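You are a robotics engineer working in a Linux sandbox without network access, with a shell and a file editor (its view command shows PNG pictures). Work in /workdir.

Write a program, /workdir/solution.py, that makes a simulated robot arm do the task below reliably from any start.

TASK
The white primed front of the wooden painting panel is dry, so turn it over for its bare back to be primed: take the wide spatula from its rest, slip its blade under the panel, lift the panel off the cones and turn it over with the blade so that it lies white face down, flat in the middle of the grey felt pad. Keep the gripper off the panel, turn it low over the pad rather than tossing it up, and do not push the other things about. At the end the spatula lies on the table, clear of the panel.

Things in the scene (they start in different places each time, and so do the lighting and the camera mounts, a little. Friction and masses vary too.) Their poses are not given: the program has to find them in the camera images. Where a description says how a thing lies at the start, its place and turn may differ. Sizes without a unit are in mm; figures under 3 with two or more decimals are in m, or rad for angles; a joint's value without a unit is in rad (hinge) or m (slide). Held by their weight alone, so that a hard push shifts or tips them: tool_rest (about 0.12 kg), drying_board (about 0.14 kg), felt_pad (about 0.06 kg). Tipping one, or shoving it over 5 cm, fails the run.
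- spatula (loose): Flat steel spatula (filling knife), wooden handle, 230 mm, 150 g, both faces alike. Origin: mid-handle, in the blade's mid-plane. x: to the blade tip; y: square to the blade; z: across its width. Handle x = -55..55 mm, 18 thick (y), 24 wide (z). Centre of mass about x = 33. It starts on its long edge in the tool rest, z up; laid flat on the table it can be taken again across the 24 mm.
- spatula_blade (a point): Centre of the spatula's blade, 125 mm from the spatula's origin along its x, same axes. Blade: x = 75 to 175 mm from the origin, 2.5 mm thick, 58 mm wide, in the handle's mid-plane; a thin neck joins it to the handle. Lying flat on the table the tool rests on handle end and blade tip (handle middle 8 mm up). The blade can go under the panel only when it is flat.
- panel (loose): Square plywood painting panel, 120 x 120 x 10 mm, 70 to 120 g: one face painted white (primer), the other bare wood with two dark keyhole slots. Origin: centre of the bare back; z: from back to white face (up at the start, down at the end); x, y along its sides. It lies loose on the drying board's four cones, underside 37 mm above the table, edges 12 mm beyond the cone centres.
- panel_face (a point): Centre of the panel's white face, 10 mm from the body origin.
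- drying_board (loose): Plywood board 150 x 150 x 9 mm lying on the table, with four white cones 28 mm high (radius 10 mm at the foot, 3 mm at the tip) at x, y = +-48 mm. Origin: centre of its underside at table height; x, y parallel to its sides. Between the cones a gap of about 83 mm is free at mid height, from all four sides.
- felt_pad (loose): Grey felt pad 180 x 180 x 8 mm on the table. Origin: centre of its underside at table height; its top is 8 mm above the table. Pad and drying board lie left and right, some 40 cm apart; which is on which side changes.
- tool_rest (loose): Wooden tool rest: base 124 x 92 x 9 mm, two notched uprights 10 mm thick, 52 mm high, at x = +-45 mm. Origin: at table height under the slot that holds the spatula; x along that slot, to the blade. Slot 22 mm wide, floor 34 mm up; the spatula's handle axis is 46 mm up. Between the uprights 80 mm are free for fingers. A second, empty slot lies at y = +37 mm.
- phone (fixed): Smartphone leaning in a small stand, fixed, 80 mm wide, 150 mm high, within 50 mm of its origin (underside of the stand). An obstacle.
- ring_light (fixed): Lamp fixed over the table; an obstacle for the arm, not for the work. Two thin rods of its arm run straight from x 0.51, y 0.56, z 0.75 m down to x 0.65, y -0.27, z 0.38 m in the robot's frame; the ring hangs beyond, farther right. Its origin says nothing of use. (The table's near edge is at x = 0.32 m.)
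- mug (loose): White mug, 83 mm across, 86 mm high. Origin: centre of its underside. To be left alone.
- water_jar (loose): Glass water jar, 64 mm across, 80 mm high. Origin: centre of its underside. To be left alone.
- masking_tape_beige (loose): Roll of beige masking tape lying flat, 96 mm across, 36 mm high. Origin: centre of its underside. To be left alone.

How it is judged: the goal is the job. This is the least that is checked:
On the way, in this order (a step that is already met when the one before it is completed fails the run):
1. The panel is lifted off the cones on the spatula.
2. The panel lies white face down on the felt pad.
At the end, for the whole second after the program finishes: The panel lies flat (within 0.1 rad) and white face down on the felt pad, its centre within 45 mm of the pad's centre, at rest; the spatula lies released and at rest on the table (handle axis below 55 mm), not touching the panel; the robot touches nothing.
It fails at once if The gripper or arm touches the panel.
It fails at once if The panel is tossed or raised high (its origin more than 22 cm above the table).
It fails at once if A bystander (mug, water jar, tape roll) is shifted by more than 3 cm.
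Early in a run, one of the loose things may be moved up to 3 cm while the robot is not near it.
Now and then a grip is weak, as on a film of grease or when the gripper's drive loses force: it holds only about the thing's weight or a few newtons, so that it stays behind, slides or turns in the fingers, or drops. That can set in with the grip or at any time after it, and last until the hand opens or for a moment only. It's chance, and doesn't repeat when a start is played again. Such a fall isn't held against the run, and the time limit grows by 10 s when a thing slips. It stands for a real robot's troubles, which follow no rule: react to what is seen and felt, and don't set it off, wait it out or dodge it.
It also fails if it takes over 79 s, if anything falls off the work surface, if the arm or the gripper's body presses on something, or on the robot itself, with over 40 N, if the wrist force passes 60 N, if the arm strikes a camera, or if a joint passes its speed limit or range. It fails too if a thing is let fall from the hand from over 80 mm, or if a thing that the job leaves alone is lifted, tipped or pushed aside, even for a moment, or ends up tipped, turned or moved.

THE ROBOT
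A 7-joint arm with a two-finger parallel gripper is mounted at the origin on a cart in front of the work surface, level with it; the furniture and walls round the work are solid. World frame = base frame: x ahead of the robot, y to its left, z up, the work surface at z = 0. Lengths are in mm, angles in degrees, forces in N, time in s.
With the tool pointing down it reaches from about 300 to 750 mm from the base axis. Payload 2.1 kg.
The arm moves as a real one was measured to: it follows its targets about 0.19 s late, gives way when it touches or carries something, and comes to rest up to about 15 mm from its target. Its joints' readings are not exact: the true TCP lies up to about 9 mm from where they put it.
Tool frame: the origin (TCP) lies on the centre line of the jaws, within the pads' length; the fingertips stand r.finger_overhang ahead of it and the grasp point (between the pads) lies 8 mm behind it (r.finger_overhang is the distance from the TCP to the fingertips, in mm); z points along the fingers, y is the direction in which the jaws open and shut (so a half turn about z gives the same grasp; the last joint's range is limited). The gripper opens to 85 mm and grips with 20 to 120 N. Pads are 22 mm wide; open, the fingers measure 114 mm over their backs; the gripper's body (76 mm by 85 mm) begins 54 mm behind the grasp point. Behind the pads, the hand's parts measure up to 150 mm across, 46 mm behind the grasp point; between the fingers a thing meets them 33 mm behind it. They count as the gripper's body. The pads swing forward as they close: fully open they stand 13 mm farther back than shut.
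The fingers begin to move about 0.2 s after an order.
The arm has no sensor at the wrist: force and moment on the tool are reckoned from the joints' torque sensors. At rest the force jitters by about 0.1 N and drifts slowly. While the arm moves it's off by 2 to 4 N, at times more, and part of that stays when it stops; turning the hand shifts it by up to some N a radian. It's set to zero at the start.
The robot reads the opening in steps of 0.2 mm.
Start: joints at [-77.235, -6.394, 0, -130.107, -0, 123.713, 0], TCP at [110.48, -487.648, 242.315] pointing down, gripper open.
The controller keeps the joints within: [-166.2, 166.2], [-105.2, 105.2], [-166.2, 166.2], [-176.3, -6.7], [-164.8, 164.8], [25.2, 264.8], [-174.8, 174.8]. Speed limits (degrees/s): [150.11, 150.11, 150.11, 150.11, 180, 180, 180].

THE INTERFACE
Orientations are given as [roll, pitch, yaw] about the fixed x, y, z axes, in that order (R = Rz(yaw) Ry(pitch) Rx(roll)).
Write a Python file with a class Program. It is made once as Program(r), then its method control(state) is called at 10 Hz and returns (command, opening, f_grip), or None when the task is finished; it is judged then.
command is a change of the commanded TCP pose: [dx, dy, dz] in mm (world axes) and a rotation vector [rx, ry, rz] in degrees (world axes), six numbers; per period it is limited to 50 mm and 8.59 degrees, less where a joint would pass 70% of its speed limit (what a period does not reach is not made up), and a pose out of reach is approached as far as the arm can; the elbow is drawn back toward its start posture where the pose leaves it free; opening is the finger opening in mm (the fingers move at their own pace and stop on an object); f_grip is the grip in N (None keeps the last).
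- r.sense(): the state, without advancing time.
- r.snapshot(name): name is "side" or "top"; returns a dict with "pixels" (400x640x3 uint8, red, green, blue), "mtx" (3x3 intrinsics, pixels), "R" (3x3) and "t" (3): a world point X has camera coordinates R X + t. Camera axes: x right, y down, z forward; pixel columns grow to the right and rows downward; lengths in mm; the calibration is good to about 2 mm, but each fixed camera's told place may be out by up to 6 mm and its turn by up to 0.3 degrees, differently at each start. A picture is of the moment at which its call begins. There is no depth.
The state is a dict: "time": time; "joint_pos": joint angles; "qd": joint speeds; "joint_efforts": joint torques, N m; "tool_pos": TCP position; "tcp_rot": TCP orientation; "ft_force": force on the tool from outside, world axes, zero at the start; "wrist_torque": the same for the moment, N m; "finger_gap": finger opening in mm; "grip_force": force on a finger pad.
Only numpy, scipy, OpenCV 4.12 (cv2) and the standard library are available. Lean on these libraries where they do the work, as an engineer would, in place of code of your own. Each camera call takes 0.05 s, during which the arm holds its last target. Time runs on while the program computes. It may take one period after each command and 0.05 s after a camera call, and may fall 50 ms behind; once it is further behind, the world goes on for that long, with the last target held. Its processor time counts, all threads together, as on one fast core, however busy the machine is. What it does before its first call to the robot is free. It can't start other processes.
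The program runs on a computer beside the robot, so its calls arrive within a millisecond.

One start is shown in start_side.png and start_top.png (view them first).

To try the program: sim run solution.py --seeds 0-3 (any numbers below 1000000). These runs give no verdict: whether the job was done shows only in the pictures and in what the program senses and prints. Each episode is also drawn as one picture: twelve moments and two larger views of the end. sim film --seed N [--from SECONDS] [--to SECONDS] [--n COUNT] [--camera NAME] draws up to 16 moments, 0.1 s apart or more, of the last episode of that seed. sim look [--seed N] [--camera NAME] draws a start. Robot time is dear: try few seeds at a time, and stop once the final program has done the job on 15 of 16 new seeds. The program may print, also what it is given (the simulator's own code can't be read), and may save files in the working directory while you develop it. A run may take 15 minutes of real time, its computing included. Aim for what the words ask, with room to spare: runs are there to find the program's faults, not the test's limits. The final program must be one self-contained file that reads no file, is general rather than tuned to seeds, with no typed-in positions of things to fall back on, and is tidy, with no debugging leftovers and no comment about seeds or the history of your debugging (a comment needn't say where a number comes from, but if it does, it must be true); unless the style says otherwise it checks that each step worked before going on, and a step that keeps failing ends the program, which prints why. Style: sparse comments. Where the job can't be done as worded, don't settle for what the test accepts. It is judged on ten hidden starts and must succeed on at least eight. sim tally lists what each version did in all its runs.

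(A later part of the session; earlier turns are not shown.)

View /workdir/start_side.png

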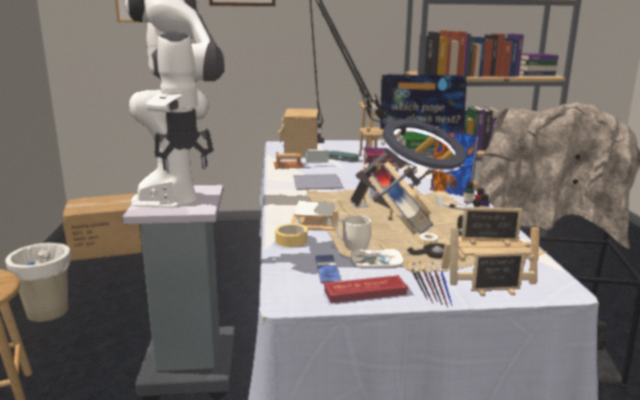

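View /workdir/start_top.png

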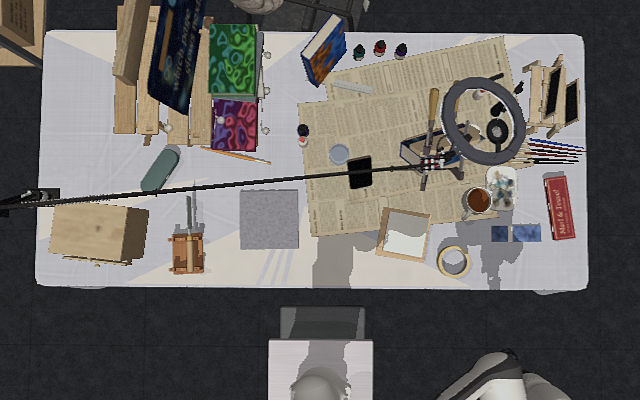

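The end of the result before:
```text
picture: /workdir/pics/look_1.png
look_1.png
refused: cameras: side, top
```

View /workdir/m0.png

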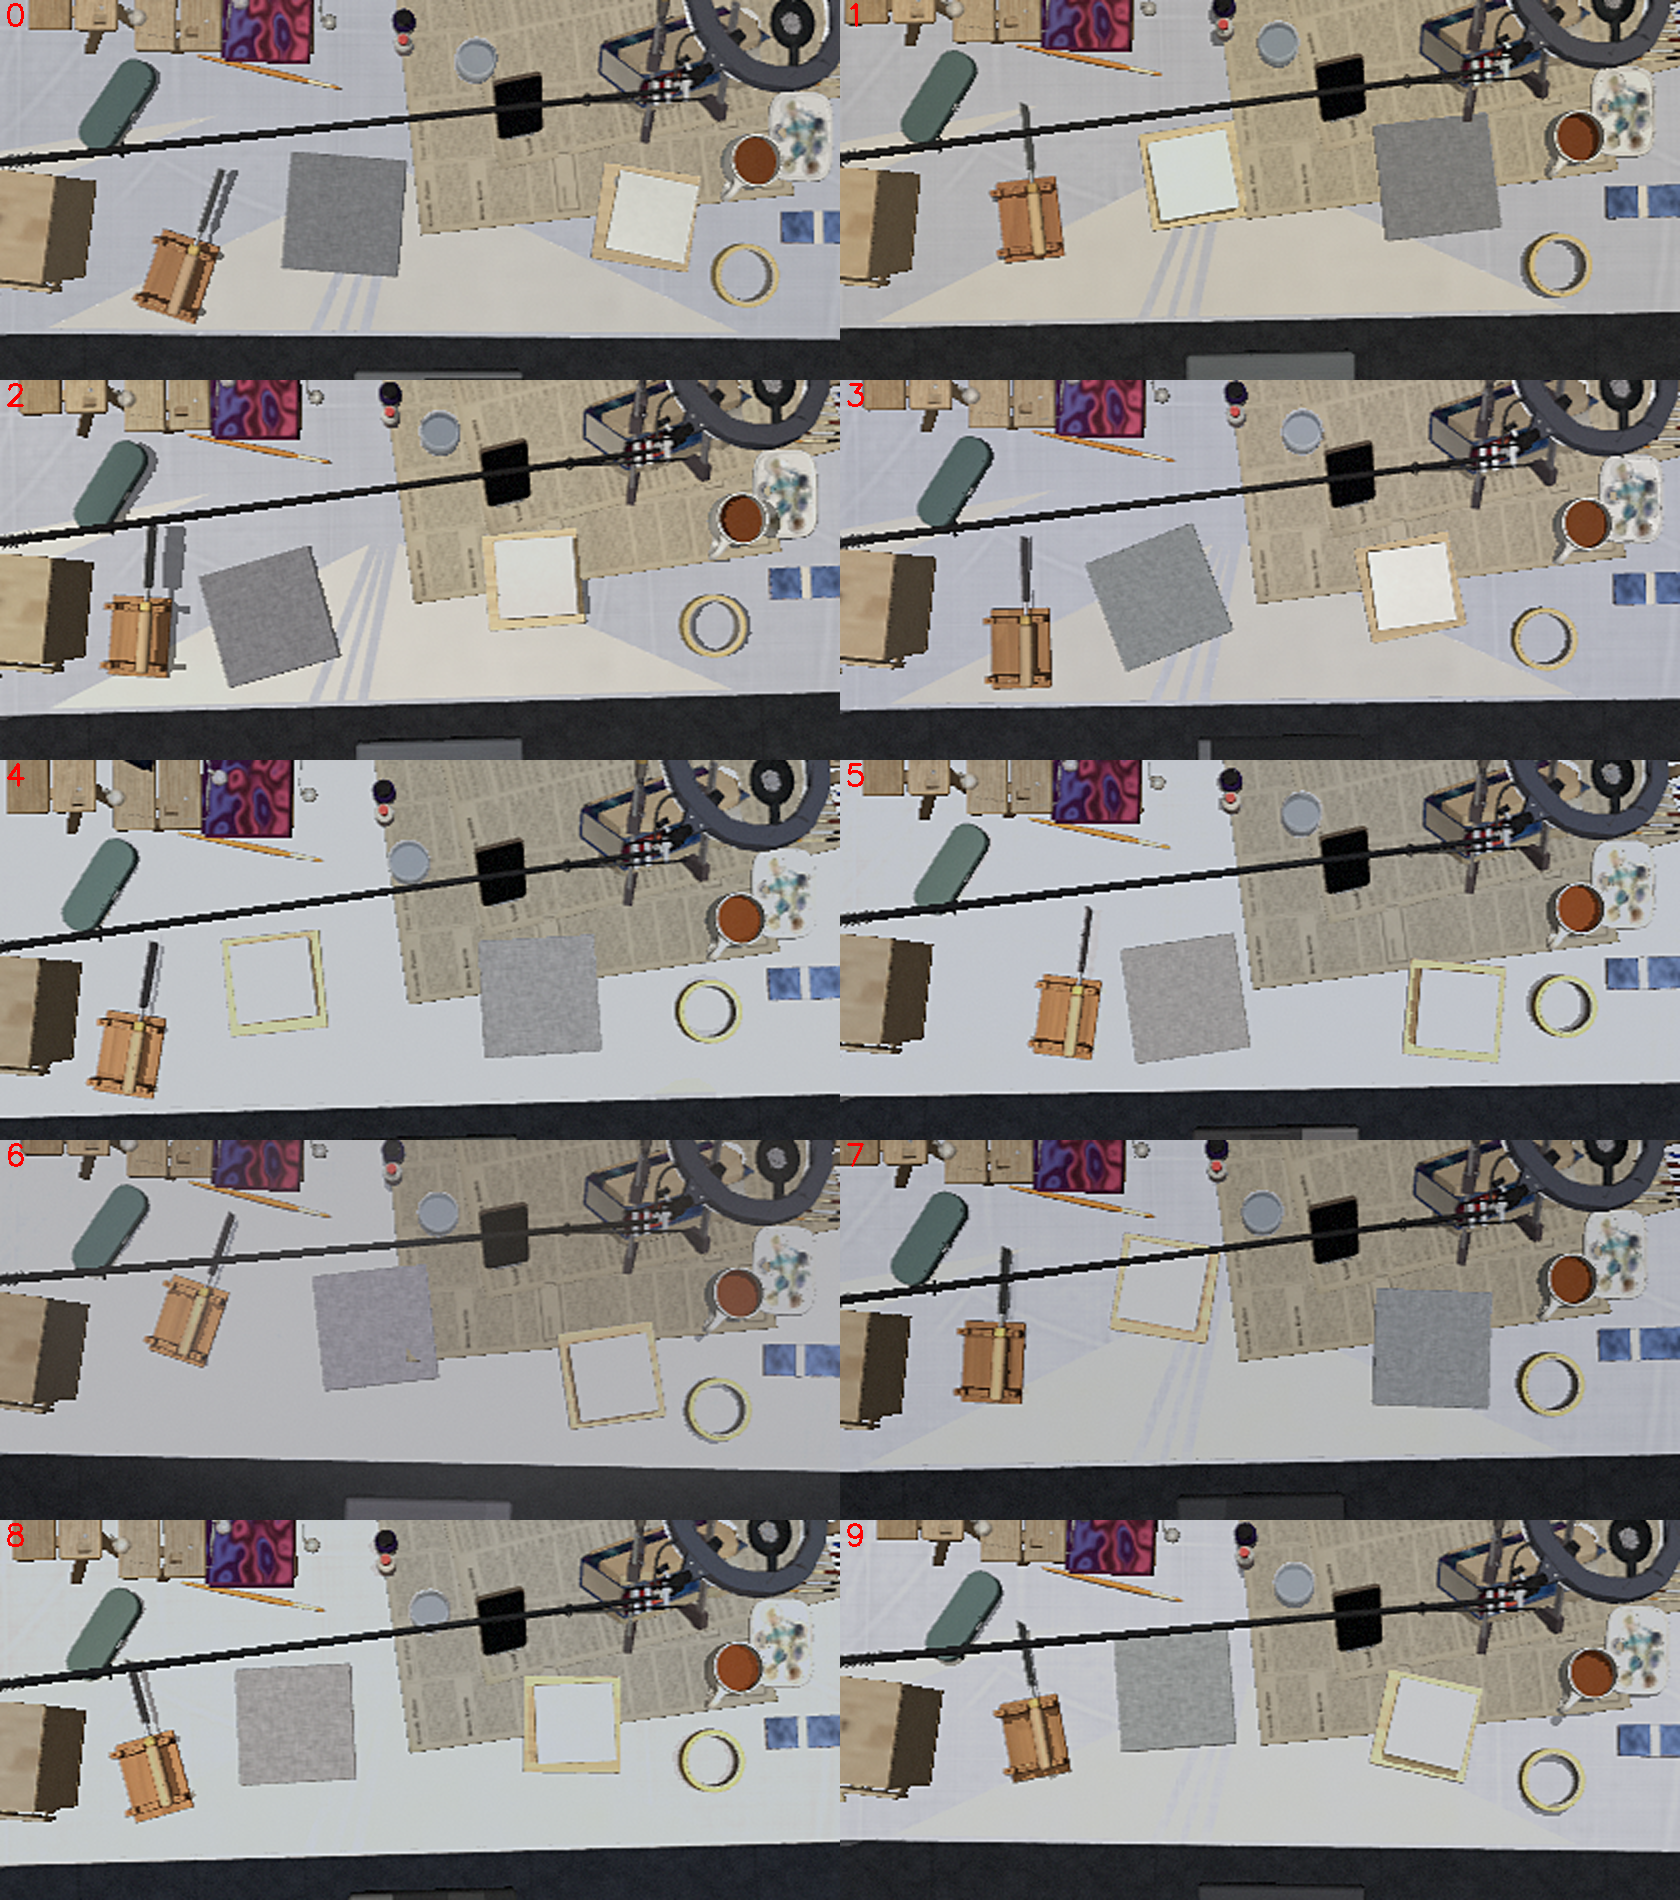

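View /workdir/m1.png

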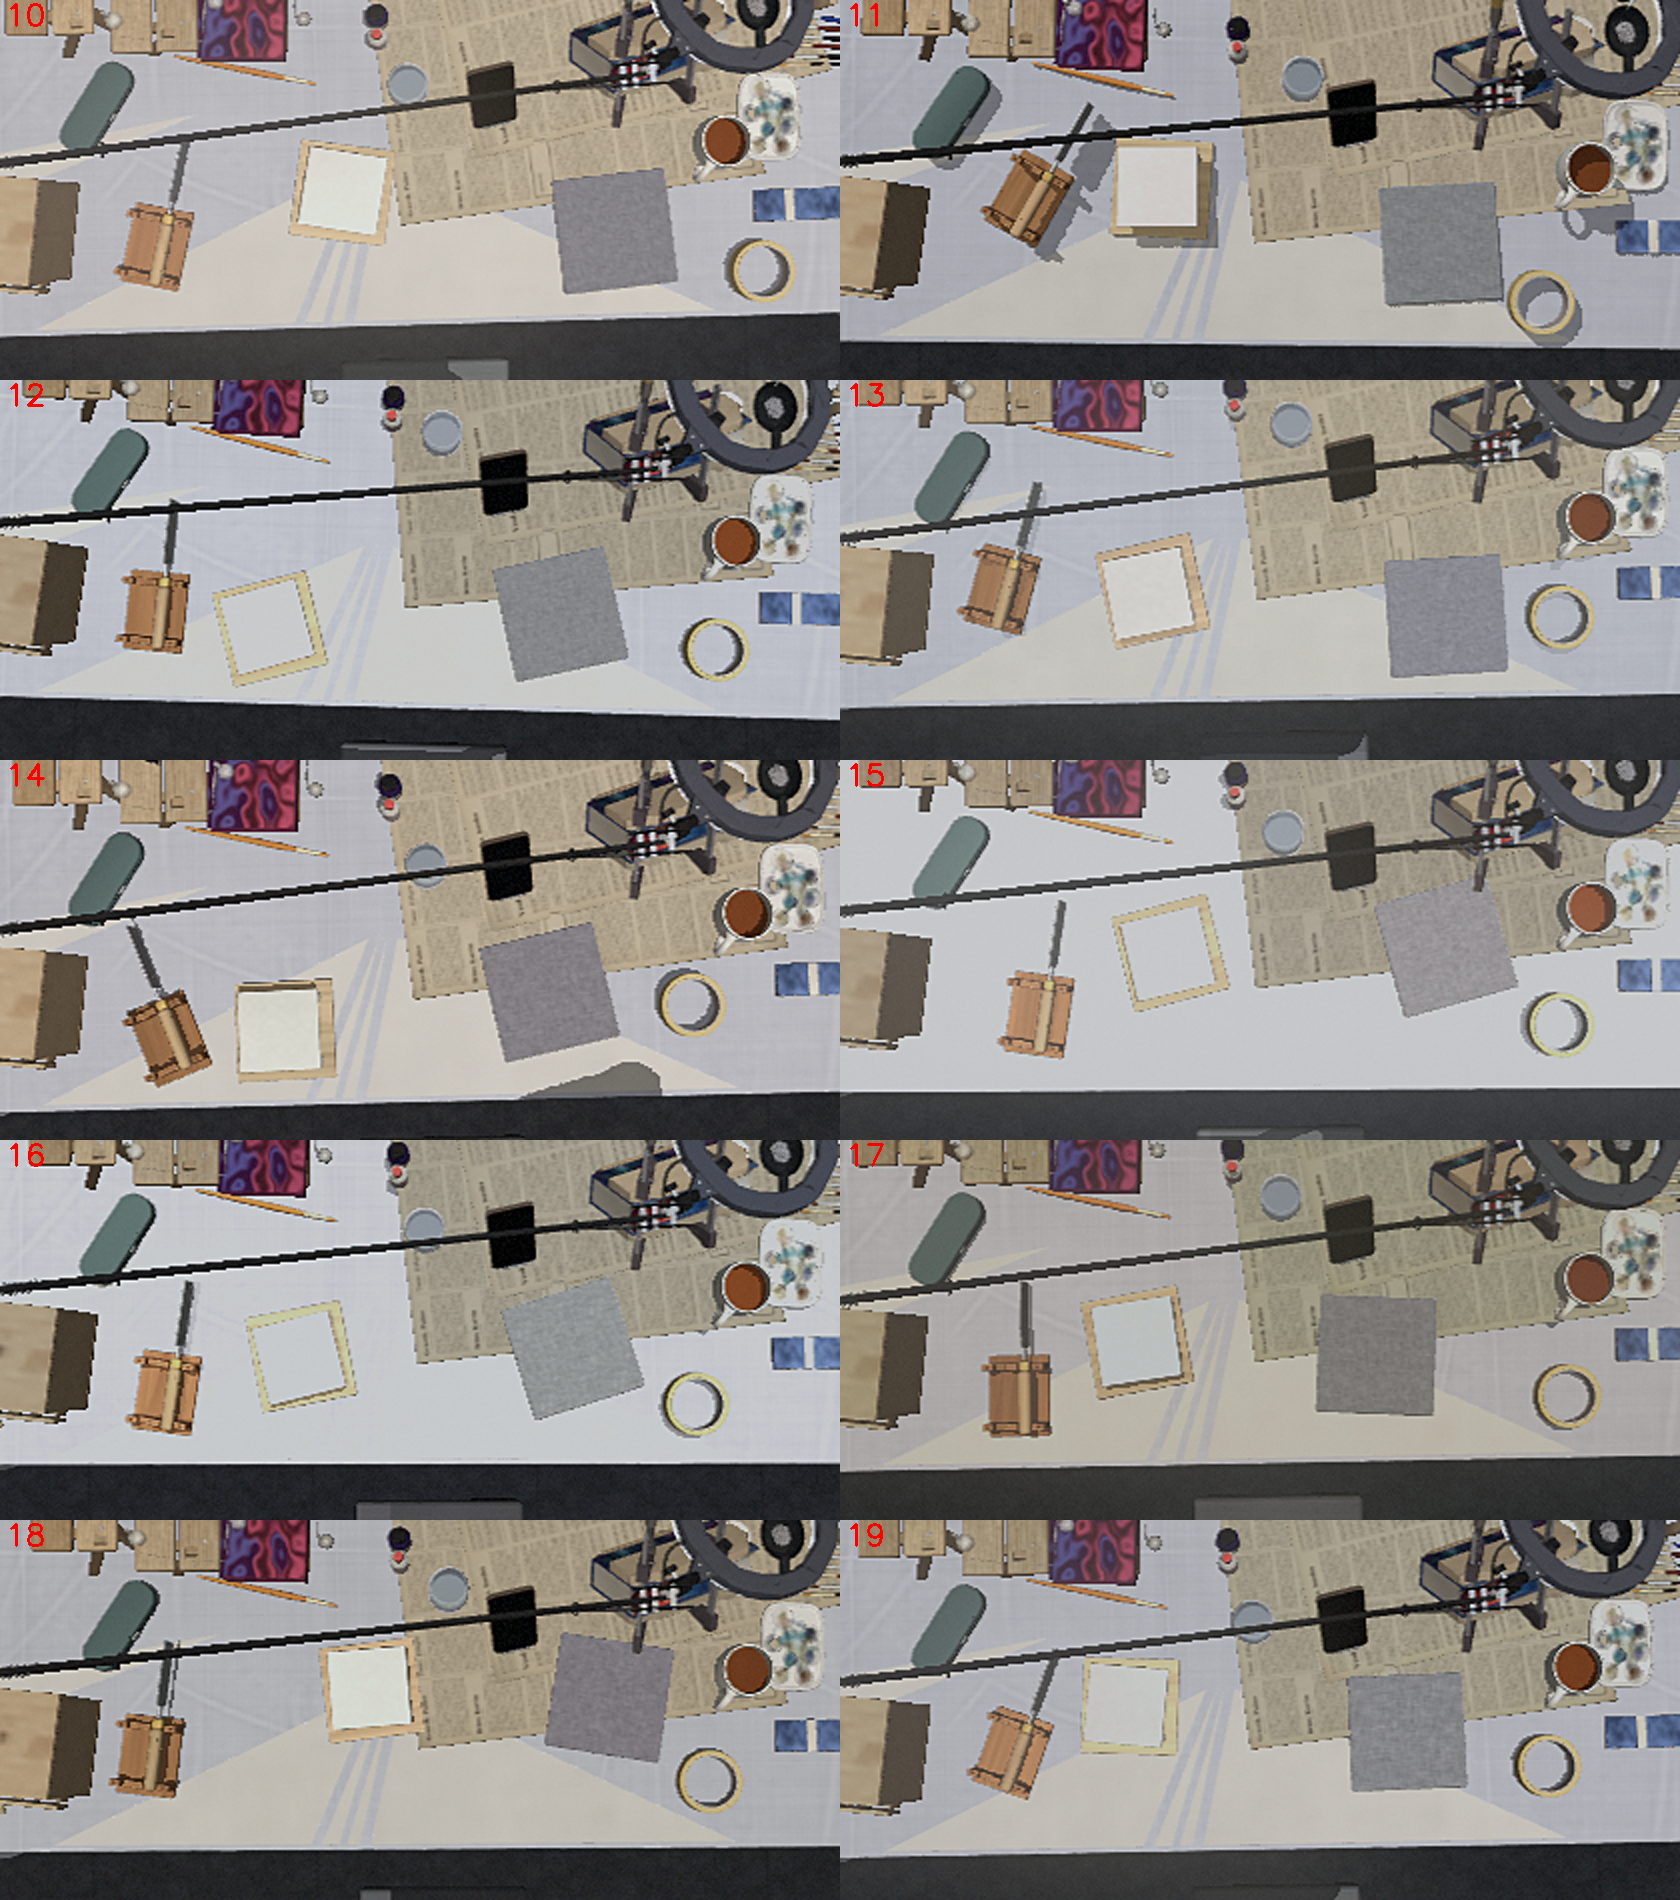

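```bash
cd /workdir; cat > viz.py <<'E'
import numpy as np,cv2,pickle
def proj(c,P):
    q=(np.asarray(P,float)@c['R'].T+c['t'])@c['mtx'].T
    return q[...,:2]/q[...,2:]
def ortho(c,x0,x1,y0,y1,z,res):
    xs=np.arange(x1,x0,-res);ys=np.arange(y1,y0,-res)
    Y,X=np.meshgrid(ys,xs)
    uv=proj(c,np.dstack([X,Y,0*X+z])).astype('f4')
    return cv2.remap(c['pixels'],uv[...,0],uv[...,1],cv2.INTER_CUBIC)
E
python3 - <<'E'
from viz import *
ims=[]
for s in (15,11,18):
    d=pickle.load(open(f'data/s{s}.pkl','rb'));c=d['top']
    print(-c['R'].T@c['t'],-d['side']['R'].T@d['side']['t'], np.std(c['pixels'].astype(float)-d['top2']['pixels']))
    im=ortho(c,280,800,-550,650,0,0.8)[...,::-1].copy()
    for x in range(300,800,100): cv2.line(im,(0,int((800-x)/.8)),(1500,int((800-x)/.8)),(0,0,255),1);cv2.putText(im,str(x),(0,int((800-x)/.8)),0,.5,(0,0,255))
    for y in range(-500,650,100): cv2.line(im,(int((650-y)/.8),0),(int((650-y)/.8),700),(0,0,255),1);cv2.putText(im,str(y),(int((650-y)/.8),15),0,.5,(0,0,255))
    ims.append(im)
cv2.imwrite('a.png',np.vstack(ims))
ims=[]
for s in (15,11,18,0):
    d=pickle.load(open(f'data/s{s}.pkl','rb'));c=d['side']
    ims.append(cv2.resize(c['pixels'][110:270,230:430,::-1],None,fx=4,fy=4,interpolation=cv2.INTER_CUBIC))
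cv2.imwrite('b.png',np.vstack([np.hstack(ims[:2]),np.hstack(ims[2:])]))
E
```

View /workdir/a.png

View /workdir/b.png

```text
[ 464.96957872  -16.822788   1691.73550592] [  349.04377252 -1891.01323443   646.37307492] 2.274569077084679
[ 462.37910405   -2.71253042 1692.47511162] [  321.77498919 -1876.90372025   633.7322731 ] 2.693194831372733
[ 455.97189963  -13.19231297 1717.36134797] [  321.55936281 -1876.34905367   662.51986941] 2.7276906372018397
```

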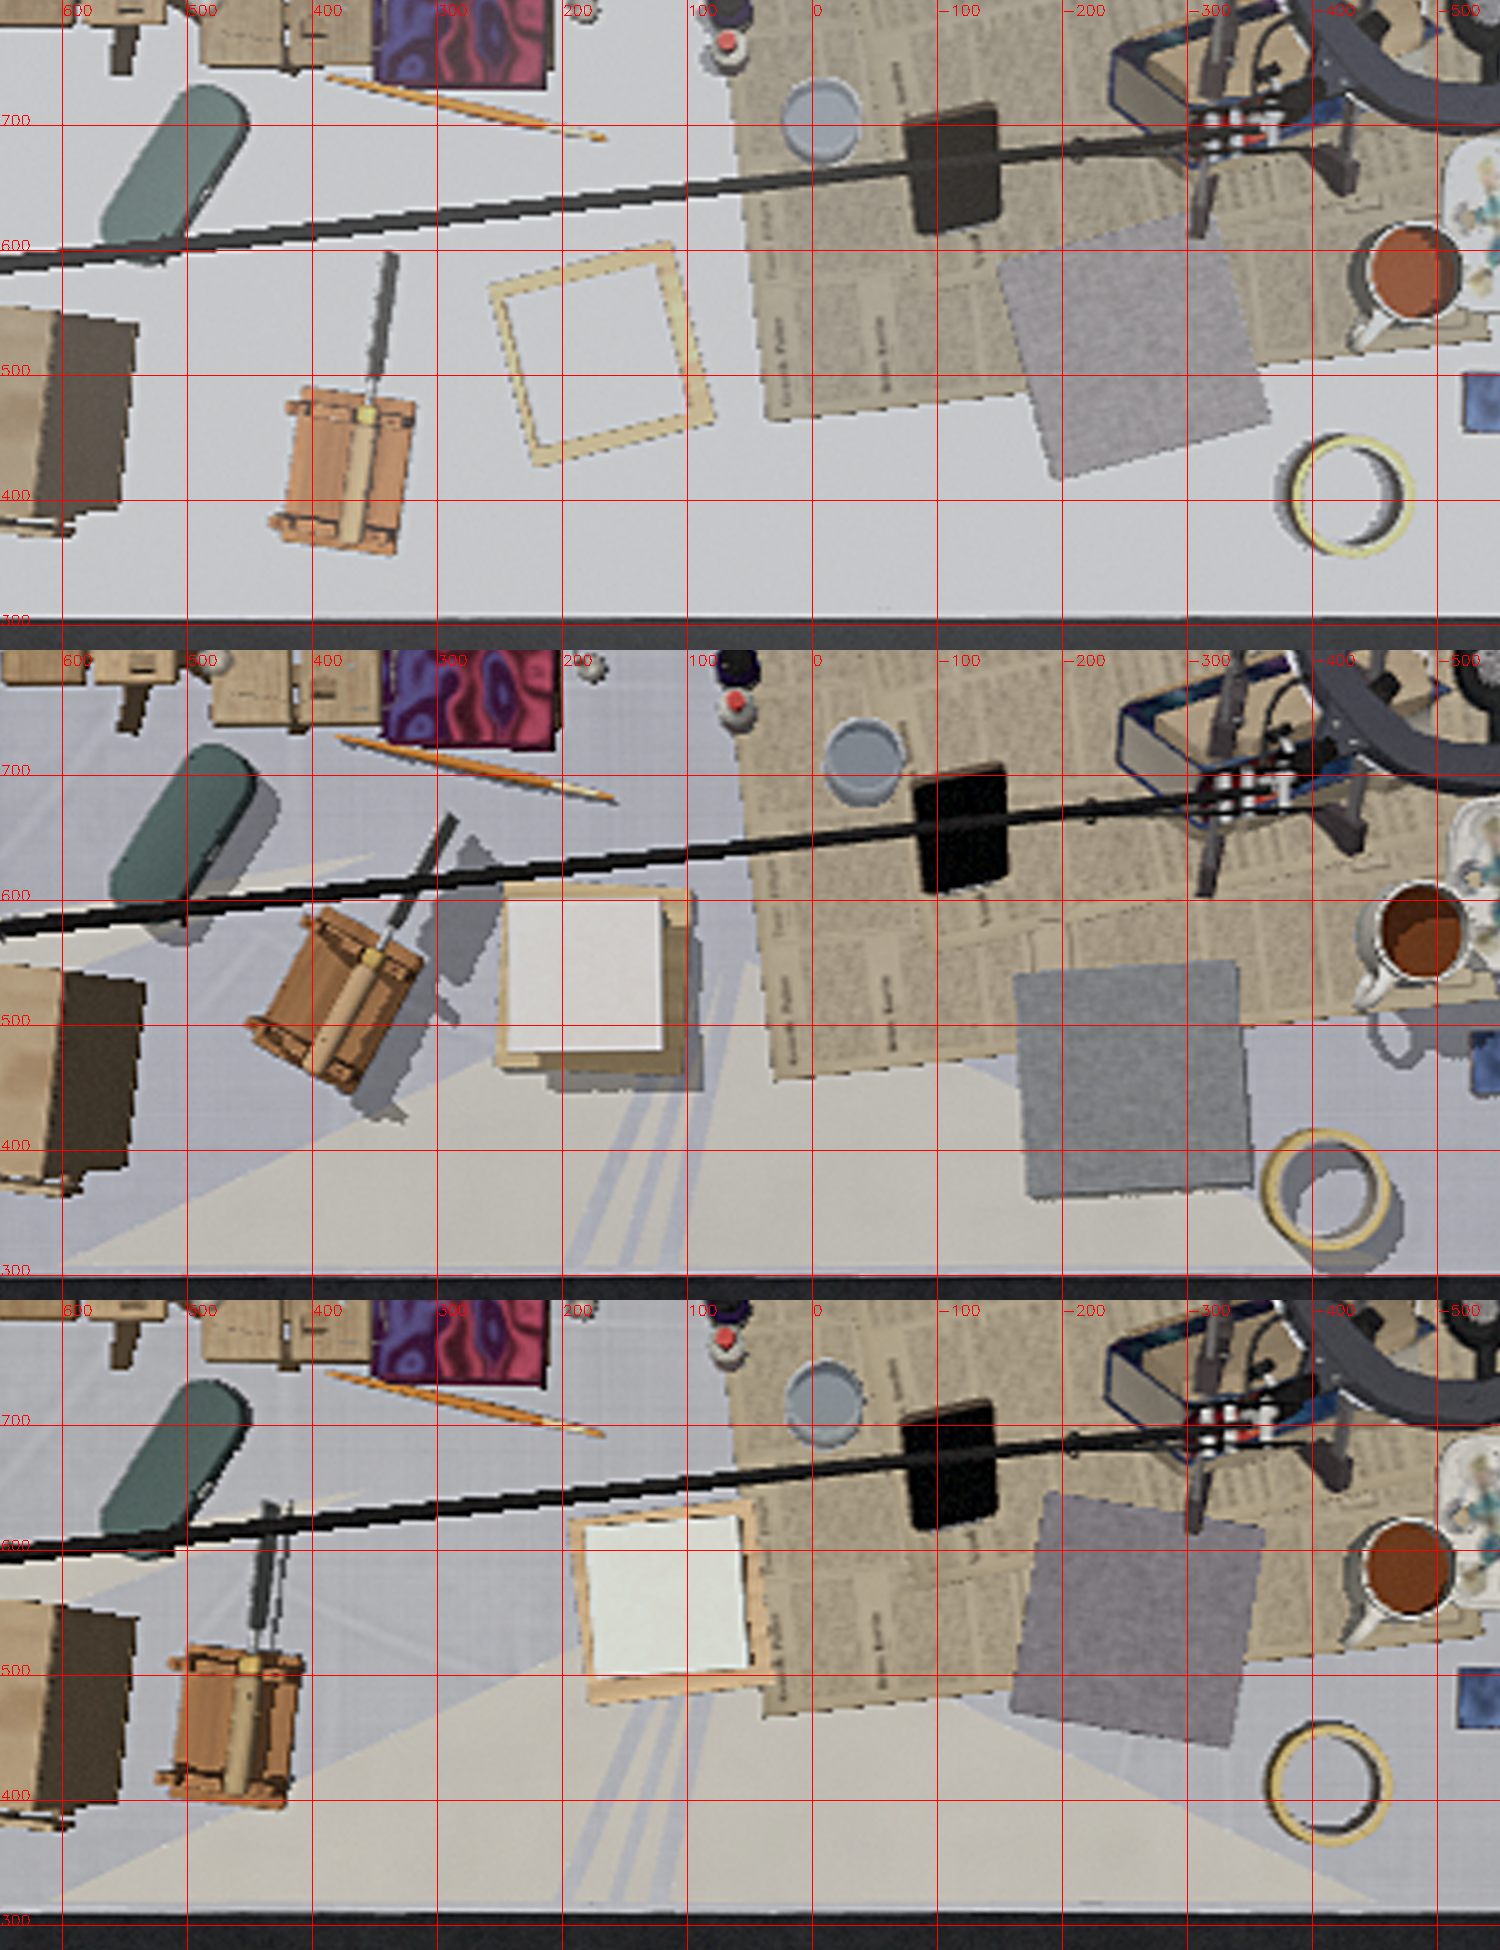

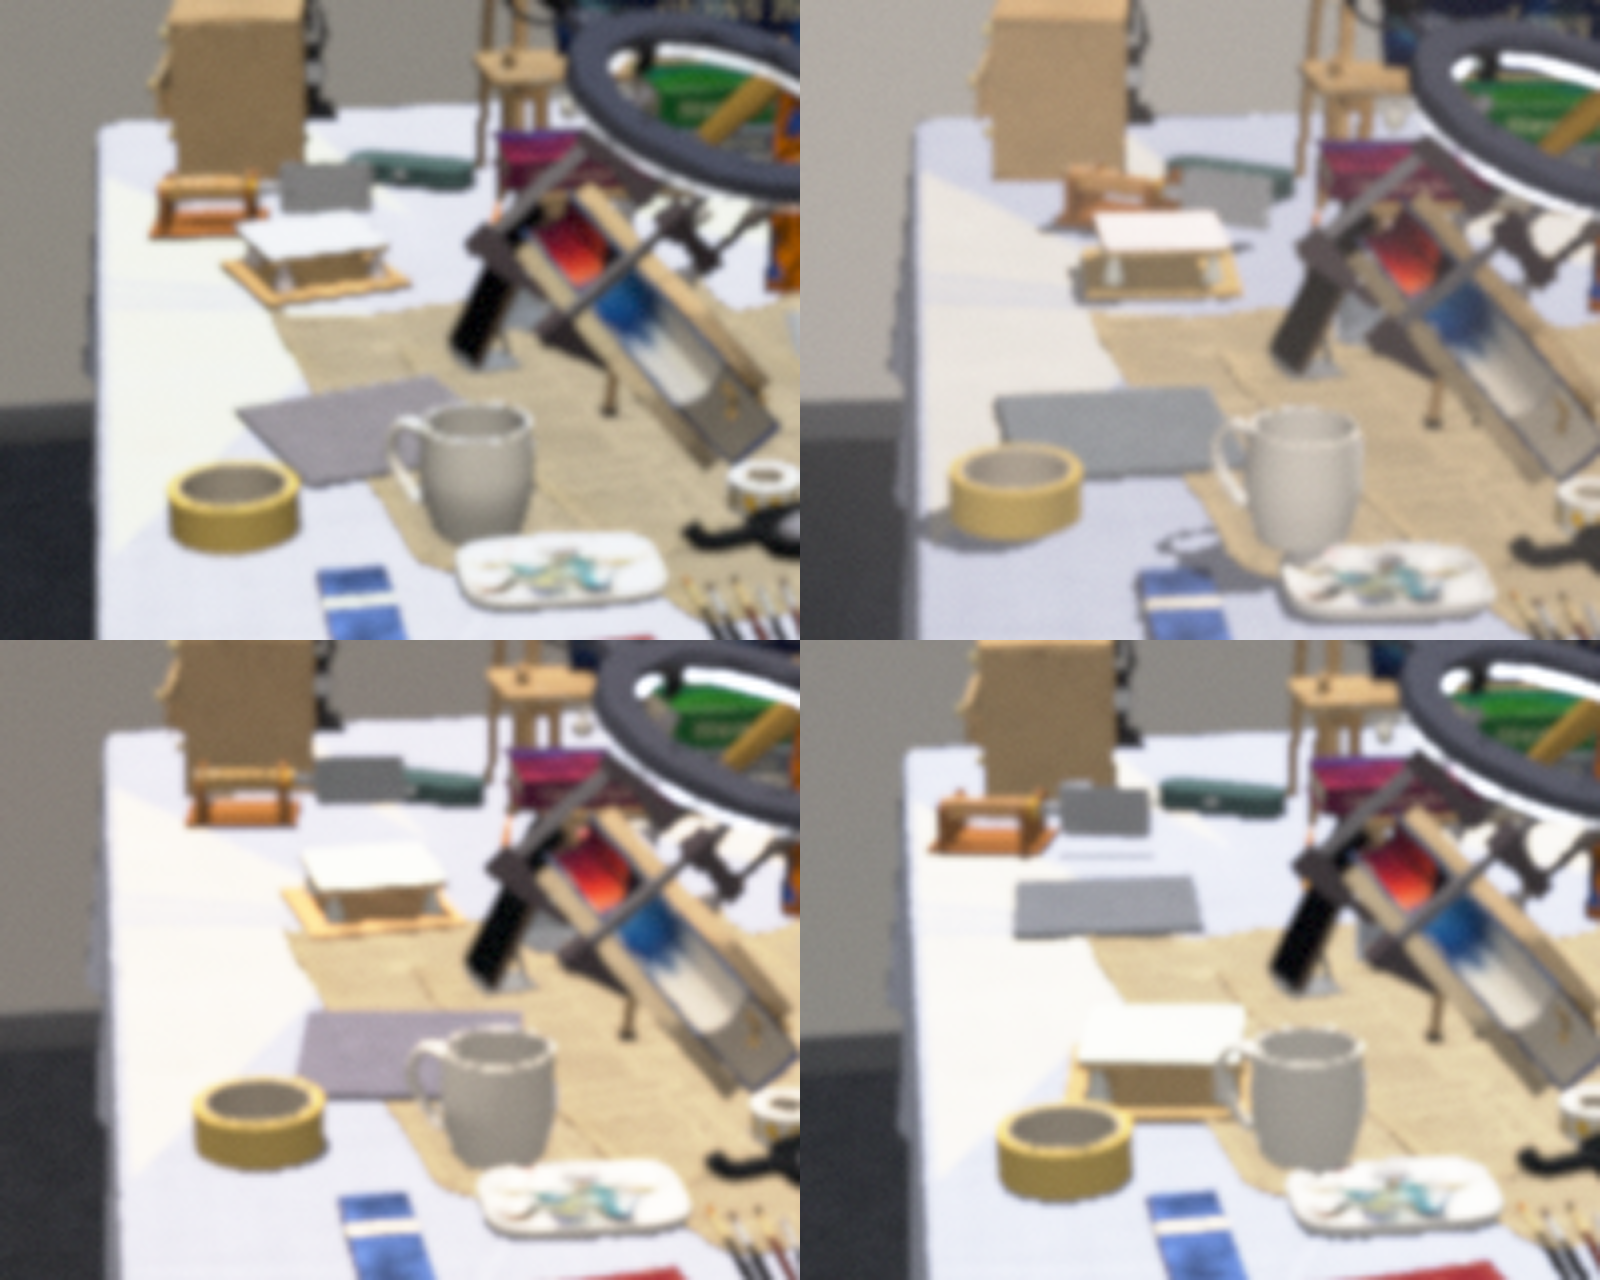

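```bash
cd /workdir; cat > vis.py <<'E'
import cv2
import numpy as np
from scipy.spatial.transform import Rotation as Rot

cv2.setNumThreads(1)

PANEL_HALF, PANEL_TOP, BOARD_HALF, BOARD_TOP, PAD_HALF, PAD_TOP = 60, 47, 75, 9, 90, 8
WORK_X, WORK_Y, CELL = (310, 690), (-420, 540), 3.0


def box(x0, x1, y0, y1, z):
    """The sides of a level rectangle as (start, end, outward normal)."""
    return [((x0, y0, z), (x1, y0, z), (0, -1, 0)), ((x0, y1, z), (x1, y1, z), (0, 1, 0)),
            ((x0, y0, z), (x0, y1, z), (-1, 0, 0)), ((x1, y0, z), (x1, y1, z), (1, 0, 0))]


def square(half, z):
    return box(-half, half, -half, half, z)


def place(poses, points):
    """World points (N, ..., 3) of body points for N poses (x, y, yaw)."""
    poses = np.atleast_2d(poses).astype(np.float32)
    points = np.asarray(points, np.float32)
    shape = (-1,) + (1,) * (points.ndim - 1)
    x, y, a = (poses[:, i].reshape(shape) for i in range(3))
    c, s = np.cos(np.radians(a)), np.sin(np.radians(a))
    px, py, pz = np.moveaxis(points, -1, 0)
    return np.stack([x + c * px - s * py, y + s * px + c * py, pz + 0 * x], -1)


def patch(x0, x1, y0, y1, z, n=7):
    x, y = np.meshgrid(np.linspace(x0, x1, n), np.linspace(y0, y1, n))
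    return np.stack([x.ravel(), y.ravel(), np.full(n * n, z)], -1)


class View:
    """A picture in Lab colours, looked up by world points."""

    def __init__(self, shot):
        self.P = (shot["mtx"] @ np.column_stack([shot["R"], shot["t"]])).astype(np.float32)
        lab = cv2.cvtColor(shot["pixels"], cv2.COLOR_RGB2Lab).astype(np.float32)
        self.lab = cv2.GaussianBlur(lab * np.float32([100 / 255, 1, 1]) - np.float32([0, 128, 128]), (0, 0), 0.6)

    def colour(self, points):
        points = np.asarray(points, np.float32)
        q = points.reshape(-1, 3) @ self.P[:, :3].T + self.P[:, 3]
        uv = (q[:, :2] / q[:, 2:]).reshape(len(points), -1, 2)
        return cv2.remap(self.lab, uv, None, cv2.INTER_LINEAR, borderMode=cv2.BORDER_REPLICATE).reshape(points.shape)

    def plan(self, z):
        """The work area seen square from above at height z, and its world points."""
        x, y = np.meshgrid(np.arange(*WORK_X, CELL), np.arange(*WORK_Y, CELL), indexing="ij")
        points = np.stack([x, y, np.full_like(x, z)], -1)
        return self.colour(points), points[..., :2]

    def fit(self, sides, contrast, guess, span, step=(4, 4, 3)):
        """The pose near guess whose outline has the best contrast(inside, outside), and its score."""
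        a, b, n = (np.array(v, float)[:, None] for v in zip(*sides))
        line = a + (b - a) * np.linspace(0.08, 0.92, 10)[:, None]
        best, span, step = np.array(guess, float), np.array(span, float), np.array(step, float)
        for reach in (4.0, 3.0, 2.5, 2.5):
            axes = [np.arange(-np.round(s / d), np.round(s / d) + 1) * d for s, d in zip(span, step)]
            poses = best + np.stack(np.meshgrid(*axes), -1).reshape(-1, 3)
            seen = self.colour(place(poses, [line - reach * n, line + reach * n]))
            score = contrast(seen[:, 0], seen[:, 1]).mean((1, 2))
            best, span, step = poses[score.argmax()], step, step / 2
        return best, score.max()


def soft(value, scale):
    return np.tanh(value / scale)


def differs(inside, outside):
    return soft(np.linalg.norm((inside - outside) * np.float32([1, 1.5, 1.5]), axis=-1), 20)


def whiter(inside, outside):
    d = inside - outside
    return soft(0.5 * d[..., 0] - d[..., 2], 20)


def woodier(inside, outside):
    d = inside - outside
    return soft(d[..., 2] + 0.4 * np.abs(d[..., 0]), 15)


def greyer(inside, outside):
    d = outside - inside
    return soft(d[..., 0] + np.maximum(d[..., 2], 0), 15)


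def redder(inside, outside):
    return soft(inside[..., 1] - outside[..., 1] + 0.5 * (inside[..., 2] - outside[..., 2]), 25)


def blur(mask, size):
    n = int(size / CELL) | 1
    return cv2.blur(mask.astype(np.float32), (n, n), borderType=cv2.BORDER_CONSTANT)


def peak(score, xy):
    return xy[np.unravel_index(score.argmax(), score.shape)]


def find_rest(view):
    lab, xy = view.plan(9)
    x, y = peak(blur(np.clip(lab[..., 1] - 4, 0, 8) * (lab[..., 2] > 10), 105), xy)
    base, score = view.fit(box(-62, 62, -46, 46, 9), redder, (x, y, 0), (16, 16, 48))
    return np.append(place(base, (0, -18.5, 0))[0, :2], base[2]), score


def find_pad(view):
    lab, xy = view.plan(PAD_TOP)
    cloth = np.percentile(lab[..., 0], 80)
    grey = (np.hypot(lab[..., 1], lab[..., 2]) < 11) & (lab[..., 0] < cloth - 7) & (lab[..., 0] > 0.45 * cloth)
    x, y = peak(blur(grey, 175), xy)
    return view.fit(square(PAD_HALF, PAD_TOP), greyer, (x, y, 0), (16, 16, 45))


def find_panel(view):
    lab, xy = view.plan(PANEL_TOP)
    white = (lab[..., 2] < 11) & (lab[..., 0] > np.percentile(lab[..., 0], 80) - 8)
    count, labels, stats, centres = cv2.connectedComponentsWithStats(
        cv2.erode(white.astype(np.uint8), np.ones((7, 7), np.uint8)))
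    fits = [view.fit(square(PANEL_HALF, PANEL_TOP), whiter, (*xy[int(row), int(col)], 0), (12, 12, 45))
            for (col, row), area in zip(centres[1:], stats[1:, 4] * CELL ** 2) if 60 ** 2 < area < 125 ** 2]
    return max(fits, key=lambda f: f[1], default=(None, 0))


def find_board(view, panel):
    return view.fit(square(BOARD_HALF, BOARD_TOP), woodier, panel, (8, 8, 9), (2, 2, 1.5))
E
cat > tv.py <<'E'
from vis import *
from viz import *
import time,sys
np.set_printoptions(precision=1,suppress=True)
def draw(im,c,pose,sides,col,k,o):
    for a,b,n in sides:
        p=(proj(c,place(pose,[a,b])[0])-o+.5)*k-.5
        cv2.line(im,tuple((p[0]*16).astype(int)),tuple((p[1]*16).astype(int)),col,1,cv2.LINE_AA,4)
if __name__=='__main__':
  ims=[]
  for s in range(20):
    d=pickle.load(open(f'data/s{s}.pkl','rb'));c=d['top'];t=time.time()
    v=View(c);r=find_rest(v);p=find_pad(v);n=find_panel(v);b=find_board(v,n[0])
    print(s,*[f'{a[0]} {a[1]:.2f}' for a in(r,p,n,b)],n[0]-b[0],'%.2f'%(time.time()-t))
    im=cv2.resize(c['pixels'][150:290,160:480,::-1],None,fx=3,fy=3,interpolation=cv2.INTER_CUBIC);o=np.array([160,150])
    draw(im,c,r[0],box(-55,55,-9,9,55)+box(-62,62,-27.5,64.5,9)+box(75,175,0,0,75),(255,0,0),3,o);draw(im,c,p[0],square(90,8),(0,0,255),3,o);draw(im,c,n[0],square(60,47),(0,160,0),3,o);draw(im,c,b[0],square(75,9),(255,0,255),3,o)
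    ims.append(im)
  for k in (0,1):cv2.imwrite(f'm{k}.png',np.vstack([np.hstack(ims[i:i+2]) for i in range(k*10,k*10+10,2)]))
E
python3 tv.py
```

View /workdir/m1.png

```text
0 [397.3 387.4 -18. ] 0.61 [499.  151.   -4.5] 0.90 [ 496.  -315.5  -11.6] 0.72 [ 494.8 -314.5   -8.8] 0.71 [ 1.2 -1.  -2.8] 0.16
1 [468.3 354.1   5.6] 0.68 [ 520.  -253.5    5.6] 0.86 [528.5 118.5   9. ] 0.84 [528.5 121.5   7.9] 0.75 [ 0.  -3.   1.1] 0.05
2 [429.9 446.1  -4.9] 0.60 [457.  261.   14.2] 0.90 [ 504.5 -153.5    1.9] 0.78 [ 502.2 -152.2    3.4] 0.68 [ 2.2 -1.2 -1.5] 0.07
3 [399.4 375.5   1.1] 0.58 [476.5 178.   20.6] 0.80 [ 488.5 -211.5    7.1] 0.82 [ 486.8 -213.5   10.1] 0.70 [ 1.8  2.  -3. ] 0.05
4 [393.1 442.8 -10.5] 0.65 [ 465.  -167.     1.5] 0.68 [501.5 235.5   5.2] 0.80 [497.5 237.2   3.9] 0.85 [ 4.  -1.8  1.3] 0.05
5 [424.  303.7  -7.9] 0.67 [452.5 138.    7.5] 0.74 [ 425. -280.   -6.] 0.82 [ 424.8 -281.    -6.6] 0.85 [0.2 1.  0.6] 0.05
6 [515.5 354.8 -17.2] 0.55 [518.   80.    7.9] 0.68 [ 450.  -288.    10.1] 0.74 [ 452.  -290.5    9.2] 0.73 [-2.   2.5  0.9] 0.07
7 [471.9 389.   -3.4] 0.64 [ 484.  -264.5   -3. ] 0.79 [585.  144.5 -11.2] 0.68 [582.5 144.   -9.2] 0.86 [ 2.5  0.5 -2.1] 0.05
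8 [443.4 408.5  13.9] 0.72 [512.5 206.5   1.5] 0.73 [ 500.5 -222.5    0.8] 0.82 [ 499.8 -223.8   -2.1] 0.85 [0.8 1.2 2.8] 0.05
9 [483.7 369.9  11.6] 0.62 [566.5 171.5   5.2] 0.63 [ 506.5 -224.   -13.1] 0.79 [ 504.2 -222.2  -12.4] 0.77 [ 2.2 -1.8 -0.8] 0.06
10 [437.9 399.5 -12.8] 0.59 [ 445.5 -297.     5.2] 0.89 [519.5 122.5 -10.5] 0.74 [518.5 126.5  -8.2] 0.74 [ 1.  -4.  -2.2] 0.05
11 [511.1 361.3 -28.9] 0.57 [ 456.5 -255.5    4.1] 0.84 [538.5 177.    0.4] 0.81 [538.  174.5  -2.6] 0.84 [0.5 2.5 3. ] 0.06
12 [449.3 408.   -3.8] 0.65 [ 464.  -204.5   14.2] 0.77 [431.  247.5  16.1] 0.79 [427.5 248.   15. ] 0.85 [ 3.5 -0.5  1.1] 0.06
13 [488.5 411.7 -15.8] 0.55 [ 439.5 -255.5    2.6] 0.85 [482.5 198.    9.8] 0.72 [486.5 196.5  11.1] 0.79 [-4.   1.5 -1.3] 0.05
14 [417.2 395.8  21.4] 0.58 [ 469.5 -169.5   12.4] 0.92 [420.  239.    1.5] 0.75 [418.8 236.5   1.9] 0.78 [ 1.2  2.5 -0.4] 0.06
15 [421.  351.2  -7.9] 0.60 [ 525.  -254.5   15.4] 0.66 [515.  167.   13.1] 0.74 [517.  167.5  14.2] 0.82 [-2.  -0.5 -1.1] 0.05
16 [415.  398.2  -7.9] 0.68 [ 488.  -216.    18.8] 0.46 [471.  205.5  13.5] 0.78 [473.  206.2  10.7] 0.84 [-2.  -0.8  2.8] 0.05
17 [413.9 379.   -0.4] 0.49 [ 465.  -150.5   -3.4] 0.83 [493.5 212.    7.5] 0.82 [491.8 215.2   9.8] 0.78 [ 1.8 -3.2 -2.2] 0.05
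18 [456.3 441.1  -6.8] 0.61 [ 544.  -258.5   -9. ] 0.86 [559.5 113.5   4.5] 0.81 [558.8 112.8   6.9] 0.77 [ 0.8  0.8 -2.4] 0.06
19 [463.6 393.1 -20.2] 0.57 [ 492.  -205.     1.5] 0.83 [539.  227.5  -5.6] 0.68 [539.2 226.2  -3.2] 0.80 [-0.2  1.2 -2.4] 0.05
```

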